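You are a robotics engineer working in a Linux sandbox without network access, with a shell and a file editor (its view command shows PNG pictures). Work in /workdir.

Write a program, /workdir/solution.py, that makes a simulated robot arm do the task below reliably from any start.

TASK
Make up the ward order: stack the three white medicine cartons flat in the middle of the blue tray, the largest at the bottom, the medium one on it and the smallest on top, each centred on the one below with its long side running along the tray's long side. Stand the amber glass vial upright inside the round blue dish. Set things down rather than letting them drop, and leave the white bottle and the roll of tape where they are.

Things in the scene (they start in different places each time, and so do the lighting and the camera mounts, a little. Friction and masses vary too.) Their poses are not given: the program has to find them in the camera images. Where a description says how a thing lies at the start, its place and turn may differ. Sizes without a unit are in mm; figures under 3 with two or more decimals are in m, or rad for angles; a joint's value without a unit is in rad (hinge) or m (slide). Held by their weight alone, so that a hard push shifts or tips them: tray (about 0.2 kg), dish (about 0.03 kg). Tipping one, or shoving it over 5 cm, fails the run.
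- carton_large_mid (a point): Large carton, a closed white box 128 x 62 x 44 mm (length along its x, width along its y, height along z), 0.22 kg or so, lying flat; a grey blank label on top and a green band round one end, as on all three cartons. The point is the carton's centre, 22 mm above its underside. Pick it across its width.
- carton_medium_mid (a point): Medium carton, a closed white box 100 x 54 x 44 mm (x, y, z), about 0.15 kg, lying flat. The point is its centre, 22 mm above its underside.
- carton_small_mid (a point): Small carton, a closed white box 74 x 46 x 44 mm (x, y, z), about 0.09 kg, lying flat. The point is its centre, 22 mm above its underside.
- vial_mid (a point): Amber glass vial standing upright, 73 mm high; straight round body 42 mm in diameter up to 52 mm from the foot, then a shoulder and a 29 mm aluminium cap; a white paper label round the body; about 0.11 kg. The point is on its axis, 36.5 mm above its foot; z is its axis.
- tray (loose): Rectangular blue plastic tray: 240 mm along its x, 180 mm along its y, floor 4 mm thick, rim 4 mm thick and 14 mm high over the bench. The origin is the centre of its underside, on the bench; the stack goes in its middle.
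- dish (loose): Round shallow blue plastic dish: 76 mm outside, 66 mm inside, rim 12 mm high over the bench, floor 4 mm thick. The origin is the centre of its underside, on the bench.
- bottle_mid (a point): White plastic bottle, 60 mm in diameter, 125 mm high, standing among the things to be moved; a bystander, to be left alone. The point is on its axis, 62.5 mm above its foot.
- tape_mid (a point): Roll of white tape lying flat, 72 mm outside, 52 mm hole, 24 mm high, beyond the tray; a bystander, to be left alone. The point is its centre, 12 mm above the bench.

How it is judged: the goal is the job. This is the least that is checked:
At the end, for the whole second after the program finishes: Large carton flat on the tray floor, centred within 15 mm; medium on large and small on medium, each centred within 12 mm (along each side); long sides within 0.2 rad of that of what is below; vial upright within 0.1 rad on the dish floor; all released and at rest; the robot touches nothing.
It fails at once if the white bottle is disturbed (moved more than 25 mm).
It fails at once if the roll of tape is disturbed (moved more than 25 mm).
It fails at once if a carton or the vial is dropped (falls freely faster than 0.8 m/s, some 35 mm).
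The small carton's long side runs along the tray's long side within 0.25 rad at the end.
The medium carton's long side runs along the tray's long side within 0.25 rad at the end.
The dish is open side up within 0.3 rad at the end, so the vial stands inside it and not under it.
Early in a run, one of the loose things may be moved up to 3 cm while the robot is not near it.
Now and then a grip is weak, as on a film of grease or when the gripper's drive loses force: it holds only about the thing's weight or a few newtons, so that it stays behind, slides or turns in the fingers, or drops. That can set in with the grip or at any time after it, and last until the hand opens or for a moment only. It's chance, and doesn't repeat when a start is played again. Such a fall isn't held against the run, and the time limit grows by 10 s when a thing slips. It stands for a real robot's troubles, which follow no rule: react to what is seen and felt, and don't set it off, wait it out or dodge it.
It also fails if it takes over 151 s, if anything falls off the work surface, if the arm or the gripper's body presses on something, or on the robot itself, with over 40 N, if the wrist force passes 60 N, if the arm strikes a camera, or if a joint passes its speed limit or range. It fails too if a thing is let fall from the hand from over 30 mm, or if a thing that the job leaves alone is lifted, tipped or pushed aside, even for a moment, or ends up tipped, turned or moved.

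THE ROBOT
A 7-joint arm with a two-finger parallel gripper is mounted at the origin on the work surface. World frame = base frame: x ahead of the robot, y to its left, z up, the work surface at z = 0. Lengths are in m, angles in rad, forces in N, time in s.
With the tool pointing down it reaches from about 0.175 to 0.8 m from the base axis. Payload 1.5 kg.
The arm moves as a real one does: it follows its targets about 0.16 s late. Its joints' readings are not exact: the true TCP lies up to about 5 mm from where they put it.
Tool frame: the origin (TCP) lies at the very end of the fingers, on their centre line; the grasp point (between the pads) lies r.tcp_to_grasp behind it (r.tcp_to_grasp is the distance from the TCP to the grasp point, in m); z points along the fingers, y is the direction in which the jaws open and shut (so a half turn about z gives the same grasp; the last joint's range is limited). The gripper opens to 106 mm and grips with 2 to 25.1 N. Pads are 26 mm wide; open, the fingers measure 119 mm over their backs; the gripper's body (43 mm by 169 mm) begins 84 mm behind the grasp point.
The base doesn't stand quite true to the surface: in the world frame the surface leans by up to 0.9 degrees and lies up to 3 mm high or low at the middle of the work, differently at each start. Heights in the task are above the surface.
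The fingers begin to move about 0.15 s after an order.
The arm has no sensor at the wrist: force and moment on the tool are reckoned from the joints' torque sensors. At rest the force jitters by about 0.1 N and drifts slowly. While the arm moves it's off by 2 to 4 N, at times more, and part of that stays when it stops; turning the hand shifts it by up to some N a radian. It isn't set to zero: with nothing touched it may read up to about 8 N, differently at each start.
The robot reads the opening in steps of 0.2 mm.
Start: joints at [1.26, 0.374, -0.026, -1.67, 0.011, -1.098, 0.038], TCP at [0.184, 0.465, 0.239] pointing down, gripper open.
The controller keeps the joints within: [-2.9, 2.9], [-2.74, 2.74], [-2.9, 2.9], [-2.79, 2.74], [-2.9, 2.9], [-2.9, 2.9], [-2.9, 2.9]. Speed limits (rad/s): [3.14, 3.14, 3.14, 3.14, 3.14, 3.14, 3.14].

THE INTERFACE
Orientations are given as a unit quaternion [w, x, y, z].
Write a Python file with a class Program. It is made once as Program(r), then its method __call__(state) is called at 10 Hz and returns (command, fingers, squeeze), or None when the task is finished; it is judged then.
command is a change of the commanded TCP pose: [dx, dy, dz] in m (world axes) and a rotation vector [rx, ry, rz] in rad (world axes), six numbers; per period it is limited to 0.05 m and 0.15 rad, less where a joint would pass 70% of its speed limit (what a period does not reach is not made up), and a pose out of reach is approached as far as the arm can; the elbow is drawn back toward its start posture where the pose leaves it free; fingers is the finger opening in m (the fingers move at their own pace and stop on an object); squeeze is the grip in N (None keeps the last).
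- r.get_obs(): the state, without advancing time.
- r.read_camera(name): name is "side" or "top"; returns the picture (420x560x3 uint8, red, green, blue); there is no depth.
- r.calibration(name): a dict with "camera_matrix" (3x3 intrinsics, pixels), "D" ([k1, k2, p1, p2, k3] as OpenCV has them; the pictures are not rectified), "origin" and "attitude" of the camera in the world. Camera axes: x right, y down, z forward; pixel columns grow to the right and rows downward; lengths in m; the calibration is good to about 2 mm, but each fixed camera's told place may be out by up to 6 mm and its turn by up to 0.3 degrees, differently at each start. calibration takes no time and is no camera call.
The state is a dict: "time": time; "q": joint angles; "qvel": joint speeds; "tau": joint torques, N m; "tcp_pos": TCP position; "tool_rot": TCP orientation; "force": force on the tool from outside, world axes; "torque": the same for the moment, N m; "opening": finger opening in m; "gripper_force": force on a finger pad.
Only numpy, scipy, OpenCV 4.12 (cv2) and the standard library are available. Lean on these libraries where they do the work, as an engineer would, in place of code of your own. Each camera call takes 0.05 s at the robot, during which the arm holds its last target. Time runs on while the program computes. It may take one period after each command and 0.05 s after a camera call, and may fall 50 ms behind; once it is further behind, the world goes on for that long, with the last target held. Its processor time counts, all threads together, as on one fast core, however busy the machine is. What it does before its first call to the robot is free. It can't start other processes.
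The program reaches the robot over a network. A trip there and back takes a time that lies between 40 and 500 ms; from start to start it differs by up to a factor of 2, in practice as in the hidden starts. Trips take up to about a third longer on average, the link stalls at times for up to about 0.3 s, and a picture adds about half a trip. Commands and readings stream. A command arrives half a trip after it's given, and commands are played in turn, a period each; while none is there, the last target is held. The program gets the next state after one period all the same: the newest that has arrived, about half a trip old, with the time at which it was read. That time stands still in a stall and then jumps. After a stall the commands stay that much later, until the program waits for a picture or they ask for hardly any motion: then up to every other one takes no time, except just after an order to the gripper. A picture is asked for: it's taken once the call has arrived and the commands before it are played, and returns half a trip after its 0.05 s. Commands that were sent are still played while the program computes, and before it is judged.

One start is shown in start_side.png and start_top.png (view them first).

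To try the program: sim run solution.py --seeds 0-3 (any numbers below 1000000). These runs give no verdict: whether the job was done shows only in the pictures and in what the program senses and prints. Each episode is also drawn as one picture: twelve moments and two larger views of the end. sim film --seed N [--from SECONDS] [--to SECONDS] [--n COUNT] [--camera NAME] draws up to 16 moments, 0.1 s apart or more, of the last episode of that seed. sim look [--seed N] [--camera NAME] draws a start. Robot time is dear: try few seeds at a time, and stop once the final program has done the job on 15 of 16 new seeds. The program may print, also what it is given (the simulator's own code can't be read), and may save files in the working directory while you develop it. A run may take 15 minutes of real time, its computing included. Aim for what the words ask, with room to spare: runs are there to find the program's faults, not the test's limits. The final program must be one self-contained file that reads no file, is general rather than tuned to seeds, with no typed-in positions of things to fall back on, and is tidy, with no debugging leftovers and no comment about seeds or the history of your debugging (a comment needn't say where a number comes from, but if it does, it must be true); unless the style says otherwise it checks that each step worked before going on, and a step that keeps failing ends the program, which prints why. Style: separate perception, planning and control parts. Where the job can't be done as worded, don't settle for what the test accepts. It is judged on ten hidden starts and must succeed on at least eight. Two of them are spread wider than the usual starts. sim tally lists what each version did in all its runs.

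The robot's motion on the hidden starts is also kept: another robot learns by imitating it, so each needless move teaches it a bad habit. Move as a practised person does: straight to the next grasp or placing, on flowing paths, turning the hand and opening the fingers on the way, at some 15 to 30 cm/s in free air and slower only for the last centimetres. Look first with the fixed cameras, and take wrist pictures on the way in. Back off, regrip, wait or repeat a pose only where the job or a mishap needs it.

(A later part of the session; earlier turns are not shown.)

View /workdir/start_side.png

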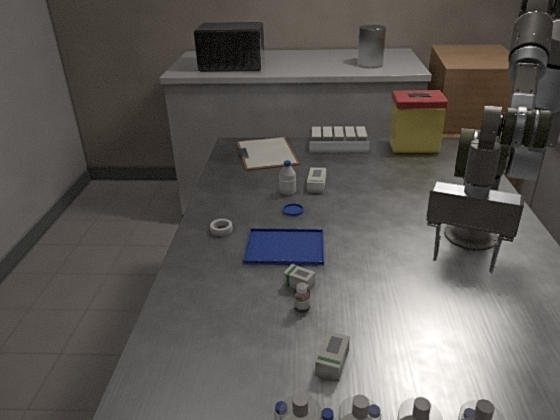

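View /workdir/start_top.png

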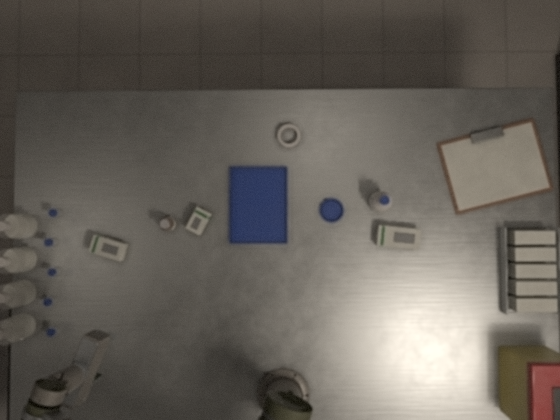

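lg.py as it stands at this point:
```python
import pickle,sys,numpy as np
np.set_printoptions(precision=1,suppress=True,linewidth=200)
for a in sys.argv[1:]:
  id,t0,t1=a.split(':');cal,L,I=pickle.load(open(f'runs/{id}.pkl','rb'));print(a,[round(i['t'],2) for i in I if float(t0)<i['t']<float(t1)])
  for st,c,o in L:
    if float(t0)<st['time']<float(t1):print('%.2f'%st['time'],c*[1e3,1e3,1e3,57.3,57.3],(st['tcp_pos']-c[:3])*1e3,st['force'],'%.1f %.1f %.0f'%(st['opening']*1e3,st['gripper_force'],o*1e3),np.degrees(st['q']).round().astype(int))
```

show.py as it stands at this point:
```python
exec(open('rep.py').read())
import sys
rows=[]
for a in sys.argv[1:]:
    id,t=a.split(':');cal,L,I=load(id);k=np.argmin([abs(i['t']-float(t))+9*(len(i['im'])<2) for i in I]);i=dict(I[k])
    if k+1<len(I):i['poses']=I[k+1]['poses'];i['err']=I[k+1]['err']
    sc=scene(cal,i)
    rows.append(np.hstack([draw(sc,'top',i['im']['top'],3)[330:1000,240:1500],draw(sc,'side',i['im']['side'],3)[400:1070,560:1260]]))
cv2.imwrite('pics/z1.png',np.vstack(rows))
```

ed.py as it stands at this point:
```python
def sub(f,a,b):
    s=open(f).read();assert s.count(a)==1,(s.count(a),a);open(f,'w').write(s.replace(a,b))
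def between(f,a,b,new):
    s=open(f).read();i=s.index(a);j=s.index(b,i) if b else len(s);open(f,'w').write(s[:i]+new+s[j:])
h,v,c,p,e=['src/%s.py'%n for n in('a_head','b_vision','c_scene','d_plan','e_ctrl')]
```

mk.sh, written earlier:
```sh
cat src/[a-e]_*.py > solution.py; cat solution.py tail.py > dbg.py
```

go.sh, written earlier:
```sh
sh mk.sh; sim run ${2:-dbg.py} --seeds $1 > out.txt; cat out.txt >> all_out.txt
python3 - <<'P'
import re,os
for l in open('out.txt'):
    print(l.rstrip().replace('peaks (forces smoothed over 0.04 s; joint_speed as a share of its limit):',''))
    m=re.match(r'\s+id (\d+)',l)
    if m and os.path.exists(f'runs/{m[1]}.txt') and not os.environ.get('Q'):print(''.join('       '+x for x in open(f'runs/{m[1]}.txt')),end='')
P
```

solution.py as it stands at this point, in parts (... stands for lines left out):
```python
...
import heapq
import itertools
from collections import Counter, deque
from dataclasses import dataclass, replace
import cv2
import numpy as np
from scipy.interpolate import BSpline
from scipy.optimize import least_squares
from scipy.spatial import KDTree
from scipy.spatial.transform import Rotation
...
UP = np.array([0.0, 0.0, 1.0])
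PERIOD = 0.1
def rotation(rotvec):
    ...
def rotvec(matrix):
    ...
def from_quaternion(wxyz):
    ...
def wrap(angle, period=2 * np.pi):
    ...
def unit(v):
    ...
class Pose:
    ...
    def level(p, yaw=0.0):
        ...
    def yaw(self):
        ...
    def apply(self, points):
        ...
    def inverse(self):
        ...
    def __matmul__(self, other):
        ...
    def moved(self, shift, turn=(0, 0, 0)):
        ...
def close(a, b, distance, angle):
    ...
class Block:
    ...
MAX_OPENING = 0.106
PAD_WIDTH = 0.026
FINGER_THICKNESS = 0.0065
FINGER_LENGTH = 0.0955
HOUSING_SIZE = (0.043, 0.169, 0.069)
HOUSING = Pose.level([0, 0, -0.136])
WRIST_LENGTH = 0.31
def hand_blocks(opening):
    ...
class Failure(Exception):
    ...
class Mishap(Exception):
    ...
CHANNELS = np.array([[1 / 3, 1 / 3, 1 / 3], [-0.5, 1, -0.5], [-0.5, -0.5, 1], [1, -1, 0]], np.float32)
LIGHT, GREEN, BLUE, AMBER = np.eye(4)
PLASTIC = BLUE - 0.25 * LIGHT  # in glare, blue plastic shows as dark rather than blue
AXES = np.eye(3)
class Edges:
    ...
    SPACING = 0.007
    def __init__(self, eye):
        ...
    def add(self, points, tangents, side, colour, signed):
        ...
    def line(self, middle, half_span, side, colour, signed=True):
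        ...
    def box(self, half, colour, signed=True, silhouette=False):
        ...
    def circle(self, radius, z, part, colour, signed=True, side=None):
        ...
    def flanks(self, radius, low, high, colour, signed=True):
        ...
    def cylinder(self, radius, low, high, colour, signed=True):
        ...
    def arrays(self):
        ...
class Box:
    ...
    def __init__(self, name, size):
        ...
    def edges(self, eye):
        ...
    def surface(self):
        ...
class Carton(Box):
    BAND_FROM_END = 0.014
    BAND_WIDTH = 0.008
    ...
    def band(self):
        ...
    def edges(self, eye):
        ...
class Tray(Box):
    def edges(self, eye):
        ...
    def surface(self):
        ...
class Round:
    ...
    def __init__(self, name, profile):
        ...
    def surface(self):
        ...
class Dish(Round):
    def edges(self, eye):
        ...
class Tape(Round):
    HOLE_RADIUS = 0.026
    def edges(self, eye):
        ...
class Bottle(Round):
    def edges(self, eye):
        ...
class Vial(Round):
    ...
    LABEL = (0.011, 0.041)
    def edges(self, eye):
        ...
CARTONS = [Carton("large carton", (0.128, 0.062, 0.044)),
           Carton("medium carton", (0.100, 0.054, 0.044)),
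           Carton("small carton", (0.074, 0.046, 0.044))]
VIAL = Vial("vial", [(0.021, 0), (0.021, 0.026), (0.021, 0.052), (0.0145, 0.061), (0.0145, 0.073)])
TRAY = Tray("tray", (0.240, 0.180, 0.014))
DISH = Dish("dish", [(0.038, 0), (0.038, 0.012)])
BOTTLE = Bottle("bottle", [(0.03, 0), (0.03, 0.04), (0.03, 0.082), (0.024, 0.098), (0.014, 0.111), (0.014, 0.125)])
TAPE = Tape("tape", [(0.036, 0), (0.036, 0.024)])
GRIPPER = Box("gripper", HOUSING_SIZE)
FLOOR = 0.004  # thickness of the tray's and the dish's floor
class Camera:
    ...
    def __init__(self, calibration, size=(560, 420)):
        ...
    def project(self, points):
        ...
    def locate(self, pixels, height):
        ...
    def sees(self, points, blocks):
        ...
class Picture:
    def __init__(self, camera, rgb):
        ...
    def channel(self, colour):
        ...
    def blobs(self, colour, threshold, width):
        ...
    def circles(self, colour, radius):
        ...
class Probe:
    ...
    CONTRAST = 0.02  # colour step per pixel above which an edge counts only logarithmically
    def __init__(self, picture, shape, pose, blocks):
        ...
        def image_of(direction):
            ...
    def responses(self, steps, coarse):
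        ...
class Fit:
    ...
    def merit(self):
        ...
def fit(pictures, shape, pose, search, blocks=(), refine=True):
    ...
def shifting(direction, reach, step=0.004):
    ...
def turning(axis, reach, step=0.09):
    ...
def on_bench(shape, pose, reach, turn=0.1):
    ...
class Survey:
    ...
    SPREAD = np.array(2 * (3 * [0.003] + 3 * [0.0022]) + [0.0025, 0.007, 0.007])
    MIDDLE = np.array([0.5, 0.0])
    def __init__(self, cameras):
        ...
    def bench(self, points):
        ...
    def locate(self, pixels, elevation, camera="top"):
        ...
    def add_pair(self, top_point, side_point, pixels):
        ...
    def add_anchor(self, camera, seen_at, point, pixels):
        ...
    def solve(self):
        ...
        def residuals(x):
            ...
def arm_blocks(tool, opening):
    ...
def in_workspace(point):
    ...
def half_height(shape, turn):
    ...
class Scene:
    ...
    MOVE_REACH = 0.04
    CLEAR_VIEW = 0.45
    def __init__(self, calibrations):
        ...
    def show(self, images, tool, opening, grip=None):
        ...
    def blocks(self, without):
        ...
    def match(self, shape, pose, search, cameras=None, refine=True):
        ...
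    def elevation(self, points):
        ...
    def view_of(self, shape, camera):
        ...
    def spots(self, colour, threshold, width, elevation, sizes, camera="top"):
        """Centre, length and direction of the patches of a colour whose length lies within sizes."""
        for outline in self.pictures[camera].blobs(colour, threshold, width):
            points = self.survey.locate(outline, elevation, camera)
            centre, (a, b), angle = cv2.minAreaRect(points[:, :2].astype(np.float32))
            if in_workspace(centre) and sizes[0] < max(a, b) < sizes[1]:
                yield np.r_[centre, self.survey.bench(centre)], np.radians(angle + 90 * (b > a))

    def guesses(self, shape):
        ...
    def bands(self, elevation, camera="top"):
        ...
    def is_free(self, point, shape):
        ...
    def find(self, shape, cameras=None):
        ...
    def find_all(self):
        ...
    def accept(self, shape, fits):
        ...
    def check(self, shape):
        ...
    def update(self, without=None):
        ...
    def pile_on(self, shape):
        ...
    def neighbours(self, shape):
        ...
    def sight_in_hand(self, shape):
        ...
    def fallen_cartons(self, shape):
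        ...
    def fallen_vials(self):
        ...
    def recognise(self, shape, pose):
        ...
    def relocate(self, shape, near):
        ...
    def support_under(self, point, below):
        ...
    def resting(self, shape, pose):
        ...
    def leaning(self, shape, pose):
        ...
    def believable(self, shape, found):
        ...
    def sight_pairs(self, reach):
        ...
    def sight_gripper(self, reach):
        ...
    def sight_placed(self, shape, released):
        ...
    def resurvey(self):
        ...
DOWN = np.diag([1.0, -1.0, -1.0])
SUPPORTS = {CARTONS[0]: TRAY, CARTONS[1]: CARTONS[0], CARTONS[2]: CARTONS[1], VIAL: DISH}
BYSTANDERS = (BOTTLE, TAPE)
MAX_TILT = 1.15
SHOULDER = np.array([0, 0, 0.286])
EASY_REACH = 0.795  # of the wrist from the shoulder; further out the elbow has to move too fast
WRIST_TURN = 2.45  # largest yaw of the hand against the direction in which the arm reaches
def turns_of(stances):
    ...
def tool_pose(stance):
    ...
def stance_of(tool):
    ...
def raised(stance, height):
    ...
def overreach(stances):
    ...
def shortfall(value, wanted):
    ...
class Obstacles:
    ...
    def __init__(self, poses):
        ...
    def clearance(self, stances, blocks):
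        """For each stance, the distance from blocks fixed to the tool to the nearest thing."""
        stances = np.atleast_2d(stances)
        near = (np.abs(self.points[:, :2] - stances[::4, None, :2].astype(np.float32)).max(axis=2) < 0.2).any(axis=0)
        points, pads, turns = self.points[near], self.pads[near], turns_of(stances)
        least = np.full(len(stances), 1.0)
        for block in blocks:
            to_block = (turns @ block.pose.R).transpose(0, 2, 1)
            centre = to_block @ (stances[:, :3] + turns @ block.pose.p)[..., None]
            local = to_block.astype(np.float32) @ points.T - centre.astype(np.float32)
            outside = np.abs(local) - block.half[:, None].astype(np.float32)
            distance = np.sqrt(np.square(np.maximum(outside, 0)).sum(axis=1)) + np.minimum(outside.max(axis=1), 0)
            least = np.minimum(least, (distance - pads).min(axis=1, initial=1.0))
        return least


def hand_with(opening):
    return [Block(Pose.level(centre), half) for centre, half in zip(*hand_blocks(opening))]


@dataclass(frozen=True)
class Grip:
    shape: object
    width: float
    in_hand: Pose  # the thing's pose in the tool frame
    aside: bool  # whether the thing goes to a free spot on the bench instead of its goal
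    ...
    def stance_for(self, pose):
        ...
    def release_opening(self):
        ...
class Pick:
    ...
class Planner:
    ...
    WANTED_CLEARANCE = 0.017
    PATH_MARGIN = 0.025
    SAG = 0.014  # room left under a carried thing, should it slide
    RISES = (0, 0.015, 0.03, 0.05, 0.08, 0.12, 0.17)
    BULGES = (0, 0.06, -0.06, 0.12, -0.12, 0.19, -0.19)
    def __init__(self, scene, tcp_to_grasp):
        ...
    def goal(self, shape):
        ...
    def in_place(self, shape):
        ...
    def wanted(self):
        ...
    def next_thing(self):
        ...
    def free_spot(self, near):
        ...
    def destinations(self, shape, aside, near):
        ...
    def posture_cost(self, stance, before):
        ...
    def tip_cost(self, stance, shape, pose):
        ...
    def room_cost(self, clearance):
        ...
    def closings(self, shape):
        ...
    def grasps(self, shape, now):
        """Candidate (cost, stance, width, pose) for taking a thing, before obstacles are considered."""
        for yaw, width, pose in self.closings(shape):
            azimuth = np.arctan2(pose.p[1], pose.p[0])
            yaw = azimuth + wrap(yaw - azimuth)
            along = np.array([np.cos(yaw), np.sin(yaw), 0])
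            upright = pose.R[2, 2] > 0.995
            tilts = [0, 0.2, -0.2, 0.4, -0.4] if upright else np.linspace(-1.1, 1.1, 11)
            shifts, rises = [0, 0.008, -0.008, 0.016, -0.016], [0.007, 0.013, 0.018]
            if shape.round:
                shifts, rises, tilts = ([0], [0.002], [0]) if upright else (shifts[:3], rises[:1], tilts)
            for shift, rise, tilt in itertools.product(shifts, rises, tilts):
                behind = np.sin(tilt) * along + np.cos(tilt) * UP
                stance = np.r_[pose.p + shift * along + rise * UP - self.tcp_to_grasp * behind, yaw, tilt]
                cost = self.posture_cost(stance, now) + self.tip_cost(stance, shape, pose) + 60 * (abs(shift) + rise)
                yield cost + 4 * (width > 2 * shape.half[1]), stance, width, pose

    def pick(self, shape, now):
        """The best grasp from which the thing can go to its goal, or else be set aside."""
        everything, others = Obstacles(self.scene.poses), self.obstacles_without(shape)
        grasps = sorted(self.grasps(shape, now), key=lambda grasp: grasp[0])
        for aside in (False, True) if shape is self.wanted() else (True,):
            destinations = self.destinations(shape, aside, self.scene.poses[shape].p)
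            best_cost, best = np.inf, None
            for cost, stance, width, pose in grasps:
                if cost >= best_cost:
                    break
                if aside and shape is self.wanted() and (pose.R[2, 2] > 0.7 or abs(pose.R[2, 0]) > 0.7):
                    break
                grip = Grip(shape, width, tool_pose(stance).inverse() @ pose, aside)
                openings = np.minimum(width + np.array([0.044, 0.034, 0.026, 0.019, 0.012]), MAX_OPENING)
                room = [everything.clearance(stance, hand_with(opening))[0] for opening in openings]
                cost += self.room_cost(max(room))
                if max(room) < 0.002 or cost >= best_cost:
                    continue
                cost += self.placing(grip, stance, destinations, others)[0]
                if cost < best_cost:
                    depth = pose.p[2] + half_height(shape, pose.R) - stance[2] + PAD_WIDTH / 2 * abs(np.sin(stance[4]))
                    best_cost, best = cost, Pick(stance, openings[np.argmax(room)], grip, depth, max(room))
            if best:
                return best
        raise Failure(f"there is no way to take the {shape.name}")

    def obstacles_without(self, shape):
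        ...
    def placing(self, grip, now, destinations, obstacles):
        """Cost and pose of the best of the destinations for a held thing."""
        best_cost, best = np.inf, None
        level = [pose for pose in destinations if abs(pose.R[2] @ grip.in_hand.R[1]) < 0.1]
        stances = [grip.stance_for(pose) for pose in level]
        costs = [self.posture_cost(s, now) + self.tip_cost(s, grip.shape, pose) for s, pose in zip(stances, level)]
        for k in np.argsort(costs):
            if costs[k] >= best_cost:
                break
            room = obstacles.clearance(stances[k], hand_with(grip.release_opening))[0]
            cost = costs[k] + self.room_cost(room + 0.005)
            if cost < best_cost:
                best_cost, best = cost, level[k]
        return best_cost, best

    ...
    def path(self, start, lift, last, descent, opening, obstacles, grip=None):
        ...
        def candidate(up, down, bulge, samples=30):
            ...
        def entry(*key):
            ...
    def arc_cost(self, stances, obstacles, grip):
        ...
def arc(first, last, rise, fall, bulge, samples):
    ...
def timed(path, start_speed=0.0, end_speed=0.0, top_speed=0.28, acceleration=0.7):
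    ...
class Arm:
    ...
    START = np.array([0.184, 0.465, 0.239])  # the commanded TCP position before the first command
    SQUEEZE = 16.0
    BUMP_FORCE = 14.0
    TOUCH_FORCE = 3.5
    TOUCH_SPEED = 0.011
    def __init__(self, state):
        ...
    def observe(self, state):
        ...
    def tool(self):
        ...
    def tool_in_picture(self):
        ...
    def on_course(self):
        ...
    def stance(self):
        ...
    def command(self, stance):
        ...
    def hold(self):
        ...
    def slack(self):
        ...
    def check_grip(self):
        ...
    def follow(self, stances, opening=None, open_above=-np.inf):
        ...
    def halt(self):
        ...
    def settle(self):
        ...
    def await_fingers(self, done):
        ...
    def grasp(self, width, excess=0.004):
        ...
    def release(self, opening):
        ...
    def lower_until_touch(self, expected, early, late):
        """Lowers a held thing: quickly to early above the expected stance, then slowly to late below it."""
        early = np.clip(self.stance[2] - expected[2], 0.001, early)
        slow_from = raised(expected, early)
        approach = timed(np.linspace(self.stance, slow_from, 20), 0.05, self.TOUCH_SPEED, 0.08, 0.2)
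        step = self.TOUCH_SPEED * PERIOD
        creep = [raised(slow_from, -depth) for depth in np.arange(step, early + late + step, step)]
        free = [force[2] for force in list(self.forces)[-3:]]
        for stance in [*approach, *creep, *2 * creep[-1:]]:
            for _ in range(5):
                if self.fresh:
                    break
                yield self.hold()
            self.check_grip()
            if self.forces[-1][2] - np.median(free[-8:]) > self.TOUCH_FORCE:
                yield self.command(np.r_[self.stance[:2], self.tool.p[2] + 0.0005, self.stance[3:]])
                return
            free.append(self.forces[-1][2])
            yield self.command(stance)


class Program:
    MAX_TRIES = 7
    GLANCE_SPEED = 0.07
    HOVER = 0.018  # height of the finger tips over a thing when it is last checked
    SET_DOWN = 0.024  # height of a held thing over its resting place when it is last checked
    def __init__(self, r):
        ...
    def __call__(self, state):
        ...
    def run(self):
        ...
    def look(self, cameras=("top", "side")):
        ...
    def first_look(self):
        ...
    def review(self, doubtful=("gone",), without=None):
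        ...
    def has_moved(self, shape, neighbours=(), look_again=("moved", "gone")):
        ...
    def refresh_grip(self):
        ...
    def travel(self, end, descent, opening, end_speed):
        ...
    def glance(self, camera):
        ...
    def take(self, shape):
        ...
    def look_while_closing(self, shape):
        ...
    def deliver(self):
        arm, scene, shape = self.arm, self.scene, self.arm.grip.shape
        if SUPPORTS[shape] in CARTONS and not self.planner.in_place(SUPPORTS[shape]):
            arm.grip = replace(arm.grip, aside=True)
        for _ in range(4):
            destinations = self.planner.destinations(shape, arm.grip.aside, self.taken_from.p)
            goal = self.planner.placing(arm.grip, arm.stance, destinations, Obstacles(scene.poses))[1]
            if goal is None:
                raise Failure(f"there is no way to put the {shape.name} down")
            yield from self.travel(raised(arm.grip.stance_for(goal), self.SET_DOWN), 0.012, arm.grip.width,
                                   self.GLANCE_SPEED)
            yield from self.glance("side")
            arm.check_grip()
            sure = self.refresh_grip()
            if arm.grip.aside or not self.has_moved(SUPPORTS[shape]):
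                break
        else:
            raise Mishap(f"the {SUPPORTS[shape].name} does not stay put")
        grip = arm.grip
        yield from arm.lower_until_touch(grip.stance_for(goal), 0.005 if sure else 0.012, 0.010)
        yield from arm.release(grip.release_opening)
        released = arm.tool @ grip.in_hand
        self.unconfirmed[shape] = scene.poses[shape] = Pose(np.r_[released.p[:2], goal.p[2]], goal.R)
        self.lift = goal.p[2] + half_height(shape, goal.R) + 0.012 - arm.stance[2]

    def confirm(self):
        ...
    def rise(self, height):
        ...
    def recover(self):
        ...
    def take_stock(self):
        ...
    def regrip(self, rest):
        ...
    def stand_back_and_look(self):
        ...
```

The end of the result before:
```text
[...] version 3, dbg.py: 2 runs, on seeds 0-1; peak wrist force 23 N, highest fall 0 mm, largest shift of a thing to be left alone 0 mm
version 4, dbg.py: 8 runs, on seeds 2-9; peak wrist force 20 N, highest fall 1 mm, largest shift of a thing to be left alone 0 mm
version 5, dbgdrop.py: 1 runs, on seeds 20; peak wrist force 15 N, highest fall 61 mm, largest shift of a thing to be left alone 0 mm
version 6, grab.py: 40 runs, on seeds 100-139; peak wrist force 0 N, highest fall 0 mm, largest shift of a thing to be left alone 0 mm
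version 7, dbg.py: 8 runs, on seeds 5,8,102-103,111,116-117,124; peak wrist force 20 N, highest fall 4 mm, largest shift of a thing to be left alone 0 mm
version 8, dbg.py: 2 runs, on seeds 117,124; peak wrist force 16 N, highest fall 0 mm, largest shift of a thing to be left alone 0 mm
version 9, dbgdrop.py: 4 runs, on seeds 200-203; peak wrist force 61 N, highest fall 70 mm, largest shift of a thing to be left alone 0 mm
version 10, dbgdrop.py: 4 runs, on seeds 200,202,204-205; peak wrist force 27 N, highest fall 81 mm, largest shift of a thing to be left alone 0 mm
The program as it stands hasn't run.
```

```bash
cd /workdir && grep -v '  grip' runs/2699.txt | sed "s/, 'lag'.*//" | awk '$1>36' | head -50; python3 lg.py 2699:51:53.5; grep -h touch runs/*.txt | awk '{print $NF}' | sort -n | head -20 | xargs; python3 -m pyflakes solution.py; awk 'length>120' solution.py
```

```bash
cd /workdir && python3 show.py 2699:48.9; tail -40 all_out.txt | cut -c1-220
```

```text
41.1 inhand large carton (array([-0.9, -0. ,  4.3]), 0.0
42.6 touch [ 0.7 -0.4 -0.1] 9.0
43.0 pick medium carton [566.7  18.   26.7] [-13.9   0. ] 66 [16.  -0.  -4.5] 0.13s
48.9 check ['top', 'side'] medium carton moved [-0.7 -7.3  0. ]
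48.9 relocate medium carton True [582.    4.8  26.5] up [  0.  -0. 100.] 1.06s
48.9 pick medium carton [582.    4.8  22. ] [-8.1  0. ] 88 [ 0.   0.  -4.5] 0.10s
56.0 pick medium carton [584.2   4.8  22. ] [-7.7  0. ] 88 [ 0.   0.  -4.5] 0.10s
62.1 pick medium carton [586.1   4.4  22. ] [-7.7  0. ] 88 [ 0.   0.  -4.5] 0.12s
68.3 pick medium carton [587.8   4.1  22. ] [-7.7  0. ] 88 [ 0.   0.  -4.5] 0.13s
74.5 pick medium carton [600.8   2.3  22.9] [-7.7 22.9] 88 [-12.    0.    1.2] 0.12s
2699:51:53.5 [52.02]
51.06 [521.2   5.6 169.5  -9.3  -0. ] [-78.6   1.1  15.2] [ 0.6  0.4 -1.2] 88.0 0.0 88 [   8   20   -5 -108    2  -52   13]
51.16 [545.3   5.3 161.3  -8.8  -0. ] [-76.9   1.5  17.1] [ 1.3  0.4 -0.7] 88.0 0.0 88 [   7   23   -4 -105    2  -53   12]
51.26 [562.2   5.1 150.2  -8.5  -0. ] [-67.8   1.4  22.1] [-0.5  0.2 -2. ] 88.0 0.0 88 [   6   26   -3 -101    2  -54   12]
51.35 [573.3   4.9 135.4  -8.3  -0. ] [-55.4   1.3  30.6] [-0.8  1.3 -1.1] 88.0 0.0 88 [  5  28  -2 -98   1 -54  11]
51.46 [580.    4.8 114.9  -8.2  -0. ] [-37.4   1.   41.5] [ 1.2  0.9 -0.3] 88.0 0.0 88 [  4  31  -1 -94   1 -55  11]
51.56 [581.9   4.8  92.5  -8.1  -0. ] [-22.8   0.7  52.1] [ 1.1  1.2 -1.3] 88.0 0.0 88 [  3  34  -1 -92   0 -55  11]
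51.66 [582.    4.8  76.3  -8.1  -0. ] [-10.9   0.5  53. ] [ 1.5  0.8 -0.5] 88.0 0.0 88 [  3  36   0 -91   0 -54  11]
51.75 [582.    4.8  66.5  -8.1  -0. ] [-4.9  0.5 45.5] [ 0.   0.5 -0.6] 88.0 0.0 88 [  3  38   0 -90   0 -52  11]
51.86 [582.    4.8  64.5  -8.1  -0. ] [-0.4  0.6 26.6] [ 0.8  0.6 -0.9] 88.0 0.0 88 [  3  40   0 -91   0 -50  11]
52.12 [582.    4.8  62.6  -8.1  -0. ] [-0.1  0.2  2.8] [ 1.1  0.2 -1.6] 88.0 0.0 88 [  3  42   0 -91   0 -47  11]
52.22 [582.    4.8  60.6  -8.1  -0. ] [1.2 0.1 4.8] [ 1.4  0.8 -1.2] 88.0 0.0 88 [  3  42   0 -92   0 -47  11]
52.30 [582.    4.8  58.7  -8.1  -0. ] [ 0.9 -0.1  5.8] [ 1.4  0.5 -1.3] 88.0 0.0 88 [  3  42   0 -92   0 -47  11]
52.41 [582.    4.8  56.7  -8.1  -0. ] [ 0.9 -0.2  5.9] [ 0.8  0.5 -1. ] 88.0 0.0 88 [  3  42   0 -92   0 -46  11]
52.52 [582.    4.8  54.8  -8.1  -0. ] [ 0.7 -0.2  5.6] [ 0.   0.8 -1.2] 88.0 0.0 88 [  3  42   0 -92   0 -46  11]
52.62 [582.    4.8  52.8  -8.1  -0. ] [ 0.6 -0.3  5.5] [ 0.6  0.9 -0.9] 88.0 0.0 88 [  2  42   0 -92   0 -46  11]
52.72 [582.    4.8  50.8  -8.1  -0. ] [ 0.5 -0.3  5.5] [ 0.2  1.1 -1.1] 88.0 0.0 88 [  2  42   1 -92   0 -46  11]
52.80 [582.    4.8  48.9  -8.1  -0. ] [ 0.5 -0.3  5.8] [ 0.3  1.2 -1.5] 88.0 0.0 88 [  2  43   1 -92  -1 -45  11]
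52.91 [582.    4.8  46.9  -8.1  -0. ] [ 0.5 -0.3  5.6] [ 1.1  0.6 -2. ] 88.0 0.0 88 [  2  43   1 -92  -1 -45  11]
53.02 [582.    4.8  45.   -8.1  -0. ] [ 0.7 -0.3  7.1] [-2.2  1.   7.6] 88.0 4.8 88 [  2  43   1 -92  -1 -45  11]
53.11 [582.7   4.5  57.   -7.9  -0. ] [ 0.  0. -5.] [-4.   1.1 14.3] 88.0 8.1 88 [  2  43   1 -92  -1 -45  11]
53.22 [583.1   4.3  57.   -7.8  -0. ] [ 0.8 -0.  -5.1] [-5.3  1.2 20.3] 88.0 11.2 88 [  2  43   1 -92  -1 -45  11]
53.32 [583.3   4.3  57.   -7.8  -0. ] [ 1.1 -0.  -5.1] [-2.5  1.3 13.3] 88.0 7.7 88 [  2  43   1 -92  -1 -45  11]
53.42 [583.3   4.3  57.   -7.8  -0. ] [-0.8  0.  -4.6] [ 0.4  1.6 -2.4] 88.0 0.0 88 [  2  43   1 -92  -1 -45  11]
0.9 2.9 3.5 3.6 4.7 4.8 5.5 5.6 5.8 6.1 6.7 6.8 6.8 6.9 6.9 7.0 7.0 7.0 7.3 7.6
```

```text
    id 15237
    At 10.1 s the grip on the large carton went slack.
    At 23.9 s the medium carton slipped.
    At 29.8 s the grip on the medium carton went slack.
    At 39.5 s the grip on the small carton went slack.
    Stopped: cannot find the small carton.
      end large carton [0.1 7.3 0. ] -0.6;  end medium carton [16.4 -9.8 -0. ] -7.6;  end small carton [135.7 301.9 -91.4] -20.1;  end vial [-136.4 -696.8   -5.4] -7.1;
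seed 204: ran (82.64 s, 8.6 s of it while the program computed)
  peaks (forces smoothed over 0.04 s; joint_speed as a share of its limit): {'wrist_N': 27.41, 'joint_speed': 0.54}
  printed:
    id 2699
    At 7.5 s the grip on the large carton went slack.
    At 12.4 s the grip on the large carton went slack.
    At 28.5 s the grip on the medium carton went slack.
    At 46.0 s the hand met something.
    At 53.2 s the hand met something.
    At 59.4 s the hand met something.
    At 65.5 s the hand met something.
    At 71.6 s the hand met something.
    At 78.2 s the hand met something.
    Stopped: the medium carton keeps going wrong.
      end large carton [-0.9 -5.   0. ] -0.7;  end medium carton [ 58.1  59.4 -44.5] -2.4;  end small carton [ 115.3 -290.   -45.7] 43.1;  end vial [-135.6  341.3   -6.7] 5.3;
seed 205: ran (100.69 s, 10.82 s of it while the program computed)
  peaks (forces smoothed over 0.04 s; joint_speed as a share of its limit): {'wrist_N': 15.78, 'joint_speed': 0.7}
  printed:
    id 98567
    At 5.6 s the grip on the large carton went slack.
    At 13.5 s the grip on the large carton went slack.
    At 39.8 s the grip on the medium carton went slack.
    At 50.5 s the fingers did not close on the medium carton.
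    At 60.8 s the fingers did not close on the medium carton.
    At 69.6 s the hand met something.
    At 93.6 s the grip on the small carton went slack.
    Stopped: there is no way to take the small carton.
      end large carton [ 0.8 -0.4 -0. ] 1.1;  end medium carton [-0.9  4.2  0. ] 0.6;  end small carton [ 16.3 -59.6 -87.9] 0.4;  end vial [-121.    63.    -3.7] 11.2;
seed 200 drawn, picture: /workdir/pics/film_82_200.png
seed 202 drawn, picture: /workdir/pics/film_82_202.png
seed 204 drawn, picture: /workdir/pics/film_82_204.png
seed 205 drawn, picture: /workdir/pics/film_82_205.png
4 run
```

View /workdir/pics/z1.png

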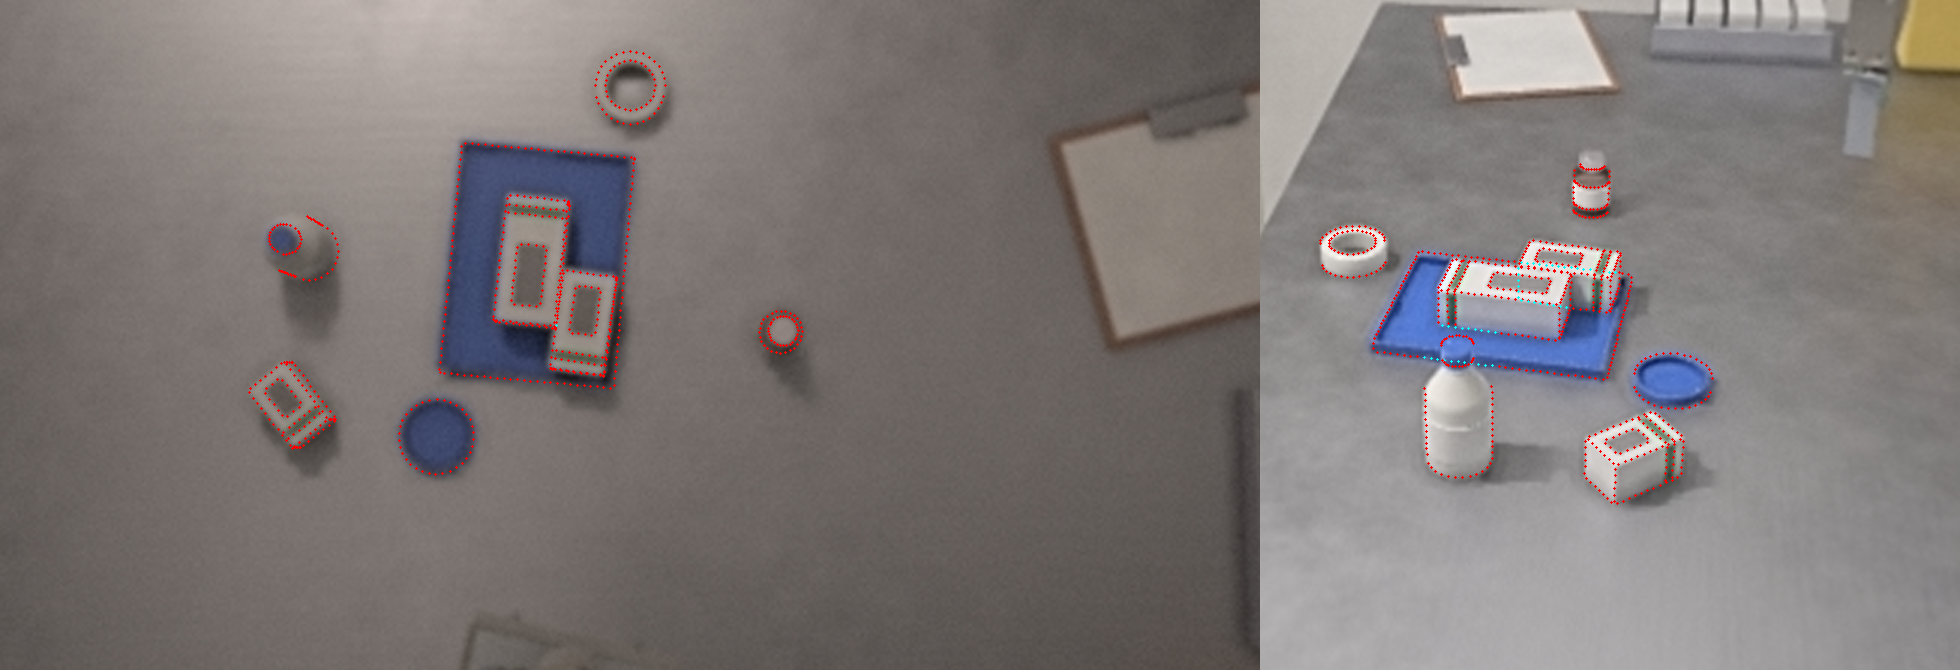

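```bash
cd /workdir && cat > e1.py <<'E'
from ed import *
sub(p,'''        return least


def hand_with''','''        return least

    def room_for_hand(self, stance, opening):
        """The hand's clearance at a stance; none if a finger tip has passed between the points, into a carton."""
        corners = np.array(list(itertools.product((-1, 1), (-1, 1), [0]))) * [PAD_WIDTH, opening + FINGER_THICKNESS, 0]
        tips = tool_pose(stance).apply(corners / 2)
        if any(np.all(np.abs(pose.inverse().apply(tips)) < shape.half, axis=1).any()
               for shape, pose in self.poses.items() if shape in CARTONS):
            return 0.0
        return self.clearance(stance, hand_with(opening))[0]


def hand_with''')
sub(p,"everything.clearance(stance, hand_with(opening))[0] for opening","everything.room_for_hand(stance, opening) for opening")
sub(p,"obstacles.clearance(stances[k], hand_with(grip.release_opening))[0]","obstacles.room_for_hand(stances[k], grip.release_opening)")
sub(p,"[0, 0.008, -0.008, 0.016, -0.016], [","[0, 0.008, -0.008, 0.016, -0.016, 0.026, -0.026], [")
sub(e,'''        """Lowers a held thing: quickly to early above the expected stance, then slowly to late below it."""
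''','''        """Lowers a held thing: quickly to early above the expected stance, then slowly to late below it.

        Returns whether it was felt to land.
        """
''')
sub(e,'''self.stance[3:]])
                return
            free.append(self.forces[-1][2])
            yield self.command(stance)
''','''self.stance[3:]])
                return True
            free.append(self.forces[-1][2])
            yield self.command(stance)
        return False
''')
sub(e,'''        yield from arm.lower_until_touch(grip.stance_for(goal), 0.005 if sure else 0.012, 0.010)
''','''        if not (yield from arm.lower_until_touch(grip.stance_for(goal), 0.005 if sure else 0.012, 0.010)):
            # In a weak grip a thing slides up between the pads as it lands, with hardly any force.
            self.look(["side"])
            seen = scene.sight_in_hand(shape)
            if seen is not None and abs(seen.p[2] - goal.p[2]) > 0.007:
                raise Mishap(f"the {shape.name} has not landed")
''')
sub(c,'"""Centre, length and direction of the patches of a colour whose length lies within sizes."""','"""Foot point and direction of the patches of a colour whose length lies within sizes."""')
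E
python3 e1.py; sh mk.sh; python3 -m pyflakes solution.py; awk 'length>120' solution.py; cat rep.py | head -30; time python3 t8.py | tail -8
```

```text
exec(open('solution.py').read())
from dev import *
np.set_printoptions(precision=1,suppress=True,linewidth=200)
SH={s.name:s for s in (*CARTONS,VIAL,TRAY,DISH,BOTTLE,TAPE)}
def load(id): return pickle.load(open(f'runs/{id}.pkl','rb'))
def scene(cal,i,err=None):
    sc=Scene(cal);sc.survey.errors=i['err']
    for c,e in zip(sc.cameras.values(),i['err'][:12].reshape(2,6)):c.pose=c.told.moved(e[:3],e[3:])
    sc.poses={SH[k]:Pose(*p) for k,p in i['poses'].items()};sc.best_scores={s:2. for s in SH.values()}
    g=i['grip'] and Grip(SH[i['grip'][0]],0,Pose(*i['grip'][1:]),False)
    sc.show(i['im'],Pose(*i['tool']),i['op'],g);return sc
28 1 small carton [22.  21.6  6.1 19.7] tilt 0.0 90 [ 0.   0.  -4.5] 0.07 0.04 extra 0.26
29 0 medium carton [14.1 13.8 18.  17.7] tilt 0.2 88 [-24.1   0.    0.5] 0.22 0.02 extra 0.13
29 2 medium carton [14.1 13.8 18.  17.7] tilt 0.2 88 [-24.1   0.    0.5] 0.22 0.02 extra 0.13
42 2 medium carton [22.  21.6  7.7 19.7] tilt 0.0 98 [ 0.   0.  -4.5] 0.03 0.07 extra 0.27
[[ 0.03  0.02  0.08  0.13  0.59  0.79 24.   26.  ]
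 [ 0.06  0.06  0.09  0.17  1.45  1.57 35.   35.  ]
 [ 0.2   0.19  0.16  0.29  1.95  2.22 43.   42.  ]
 [ 0.46  0.25  0.2   0.36  2.19  2.29 45.   47.  ]]

real	0m58.178s
user	0m57.867s
sys	0m0.898s
```

```bash
cd /workdir && cat > e1.py <<'E'
from ed import *
sub(p,'''                yield cost + 4 * (width > 2 * shape.half[1]), stance, width, pose''','''                last_resorts = int(width > 2 * shape.half[1]) + int(abs(shift) > 0.02)
                yield cost + 4 * last_resorts, stance, width, pose''')
E
python3 e1.py; sh go.sh 300-303 | sed "s/, 'lag'.*//" | grep -v '  grip'
```

```text
seed 300: ran (38.04 s, 1.11 s of it while the program computed)
   {'wrist_N': 12.2, 'joint_speed': 0.32}
  printed:
    id 86820
       0.3 pick large carton [ 555.  -423.5   16.5] [66.9  0. ] 106 [ 0.   0.  -4.5] 0.03s
       4.9 check ['side'] large carton moved [22.5 -2.   0. ]
       5.2 check ['top', 'side'] large carton moved [23.4  0.9  0. ]
       5.2 pick large carton [ 578.4 -422.6   16.5] [64.2  0. ] 106 [ 0.   0.  -4.5] 0.02s
       9.9 inhand large carton (array([-2.7, -0. , -5.4]), 0.0
       11.2 touch [ 1.4 -0.6  0.2] 9.1
       11.6 pick medium carton [ 540.1 -272.4   17.2] [-38.1   0. ] 98 [ 0.   0.  -4.5] 0.01s
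       16.8 inhand medium carton (array([-1. , -0. , -6.1]), 0.0
       18.1 touch [ 0.7 -0.3  0.3] 10.9
       18.4 pick small carton [370.9 301.8  17.9] [3.2 0. ] 90 [ 0.   0.  -4.5] 0.03s
       25.1 inhand small carton (array([ 1.1, -0. , -0.3]), 0.0
       26.3 touch [ 0.7 -0.3  1.6] 10.1
       26.6 pick vial [484.4 495.6  26.5] [-15.   0.] 86 [ 0.   0.  -9.5] 0.02s
       33.5 inhand vial (array([-0. ,  0. , -4.3]), 0.0
       34.9 touch [ 2.2 -0.4  0.1] 11.3
    The order is made up.
      end large carton [-0.4 -0.  -0. ] 2.9;  end medium carton [-0.  -0.5  0. ] 0.9;  end small carton [-2.4  2.2 -0. ] 0.9;  end vial [-2.7  2.7  0. ] 0.5;
seed 301: ran (40.64 s, 0.75 s of it while the program computed)
   {'wrist_N': 15.43, 'joint_speed': 0.3}
  printed:
    id 34116
       0.3 pick large carton [533.4 215.5  14.7] [91.8  0. ] 106 [ 0.   0.  -4.5] 0.02s
       7.0 inhand large carton (array([-0.3, -0. , -3. ]), 0.0
       8.5 touch [ 0.9 -0.4 -1.3] 10.7
       8.8 pick medium carton [ 532.6 -437.4   16.8] [65.9  0. ] 98 [ 0.   0.  -4.5] 0.01s
       15.3 inhand medium carton (array([-3.7, -0. , -2.9]), 0.0
       16.7 touch [ 0.6 -0.5  0.2] 10.6
       17.1 pick small carton [581.4 372.   14.2] [-59.   0.] 90 [ 0.   0.  -4.5] 0.04s
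       24.9 inhand small carton (array([ 0.3,  0. , -0.6]), 0.0
       26.6 touch [ 0.4 -0.1 -2.2] 9.1
       27.1 pick vial [444.4 498.3  24.3] [15.  0.] 86 [ 0.   0.  -9.5] 0.01s
       36.0 inhand vial (array([ 3. , -0. , -4.6]), 0.0
       37.7 touch [ 1.5 -1.2 -3.5] 11.1
    The order is made up.
      end large carton [ 2.3  1.9 -0. ] 0.6;  end medium carton [ 2.4 -1.7  0. ] 0.9;  end small carton [1.1 0.  0. ] 2.7;  end vial [ 4.8 -4.9  0. ] 0.2;
seed 302: ran (39.34 s, 1.0 s of it while the program computed)
   {'wrist_N': 11.67, 'joint_speed': 0.29}
  printed:
    id 8946
       0.2 pick large carton [ 347.1 -256.9   15.8] [-46.7   0. ] 106 [ 0.   0.  -4.5] 0.02s
       5.5 check ['top', 'side'] small carton moved [21.1 -2.1  0. ]
       7.0 pick large carton [ 349.8 -254.8   15.3] [-46.7   0. ] 106 [ 0.   0.  -4.5] 0.02s
       11.9 inhand large carton (array([ 1.5, -0. ,  2.1]), 0.0
       13.0 touch [ 0.9 -0.3  2.9] 10.9
       13.2 pick medium carton [ 680.6 -191.4   16.4] [18.9  0. ] 98 [ 0.   0.  -4.5] 0.02s
       16.3 check ['top', 'side'] bottle moved [-0.3 -6.4  0. ]
       18.8 inhand medium carton (array([-1.1,  0. ,  0.9]), 0.0
       20.1 touch [ 0.4 -0.2  0.5] 9.7
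       20.4 pick small carton [ 532.6 -384.2   16.1] [65.7  0. ] 90 [ 0.   0.  -4.5] 0.04s
       27.9 inhand small carton (array([-4. ,  0. ,  3.3]), 0.0
       29.1 touch [ 0.5 -0.3  2. ] 10.1
       29.4 pick vial [370.3 349.8  25.6] [0. 0.] 86 [ 0.   0.  -9.5] 0.01s
       35.0 inhand vial (array([-0. , -0. , -1.2]), 0.0
       36.2 touch [0.8 0.6 1.1] 7.2
    At 6.2 s the large carton slipped.
    The order is made up.
      end large carton [ 1.   2.5 -0. ] 1.2;  end medium carton [-0.6 -1.   0. ] -0.2;  end small carton [-0.8  1.5  0. ] -0.9;  end vial [ 0.3 -1.4  0. ] -0.2;
seed 303: ran (35.07 s, 1.11 s of it while the program computed)
   {'wrist_N': 12.35, 'joint_speed': 0.36}
  printed:
    id 5415
       0.3 pick large carton [441.6 338.1  15.7] [-5.3  0. ] 106 [ 0.   0.  -4.5] 0.02s
       3.0 check ['side'] medium carton hidden [0. 0. 0.]
       4.0 check ['top', 'side'] dish moved [27.7  0.9  0. ]
       6.9 inhand large carton (array([ 2. ,  0. , -9.9]), 0.0
       8.1 touch [ 0.6 -0.2  0.6] 10.6
       8.4 pick medium carton [428.4 196.3  15.9] [-64.1   0. ] 98 [ 0.   0.  -4.5] 0.01s
       14.3 inhand medium carton (array([0.9, 0. , 4. ]), 0.0
       15.5 touch [ 0.6 -0.3  0.6] 12.3
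       15.8 pick small carton [ 502.5 -282.7   15.3] [-40.9   0. ] 90 [ 0.   0.  -4.5] 0.03s
       21.1 inhand small carton (array([-1.1,  0. ,  0.9]), 0.0
       23.1 touch [ 0.5 -0.3 -8.5] 8.5
       23.4 pick vial [ 518.4 -488.5   25.2] [-15.   0.] 86 [ 0.   0.  -9.5] 0.01s
       30.8 inhand vial (array([ 0. , -0. , -0.9]), 0.0
       32.3 touch [ 1.8 -0.3 -1.5] 10.1
    The order is made up.
      end large carton [ 1.3 -1.9 -0. ] 2.2;  end medium carton [-0.3 -2.7 -0. ] 1.5;  end small carton [-0.2 -0.8 -0. ] -1.3;  end vial [-2.2  1.   0. ] 0.0;
seed 300 drawn, picture: /workdir/pics/film_86_300.png
seed 301 drawn, picture: /workdir/pics/film_86_301.png
seed 302 drawn, picture: /workdir/pics/film_86_302.png
seed 303 drawn, picture: /workdir/pics/film_86_303.png
4 run
```

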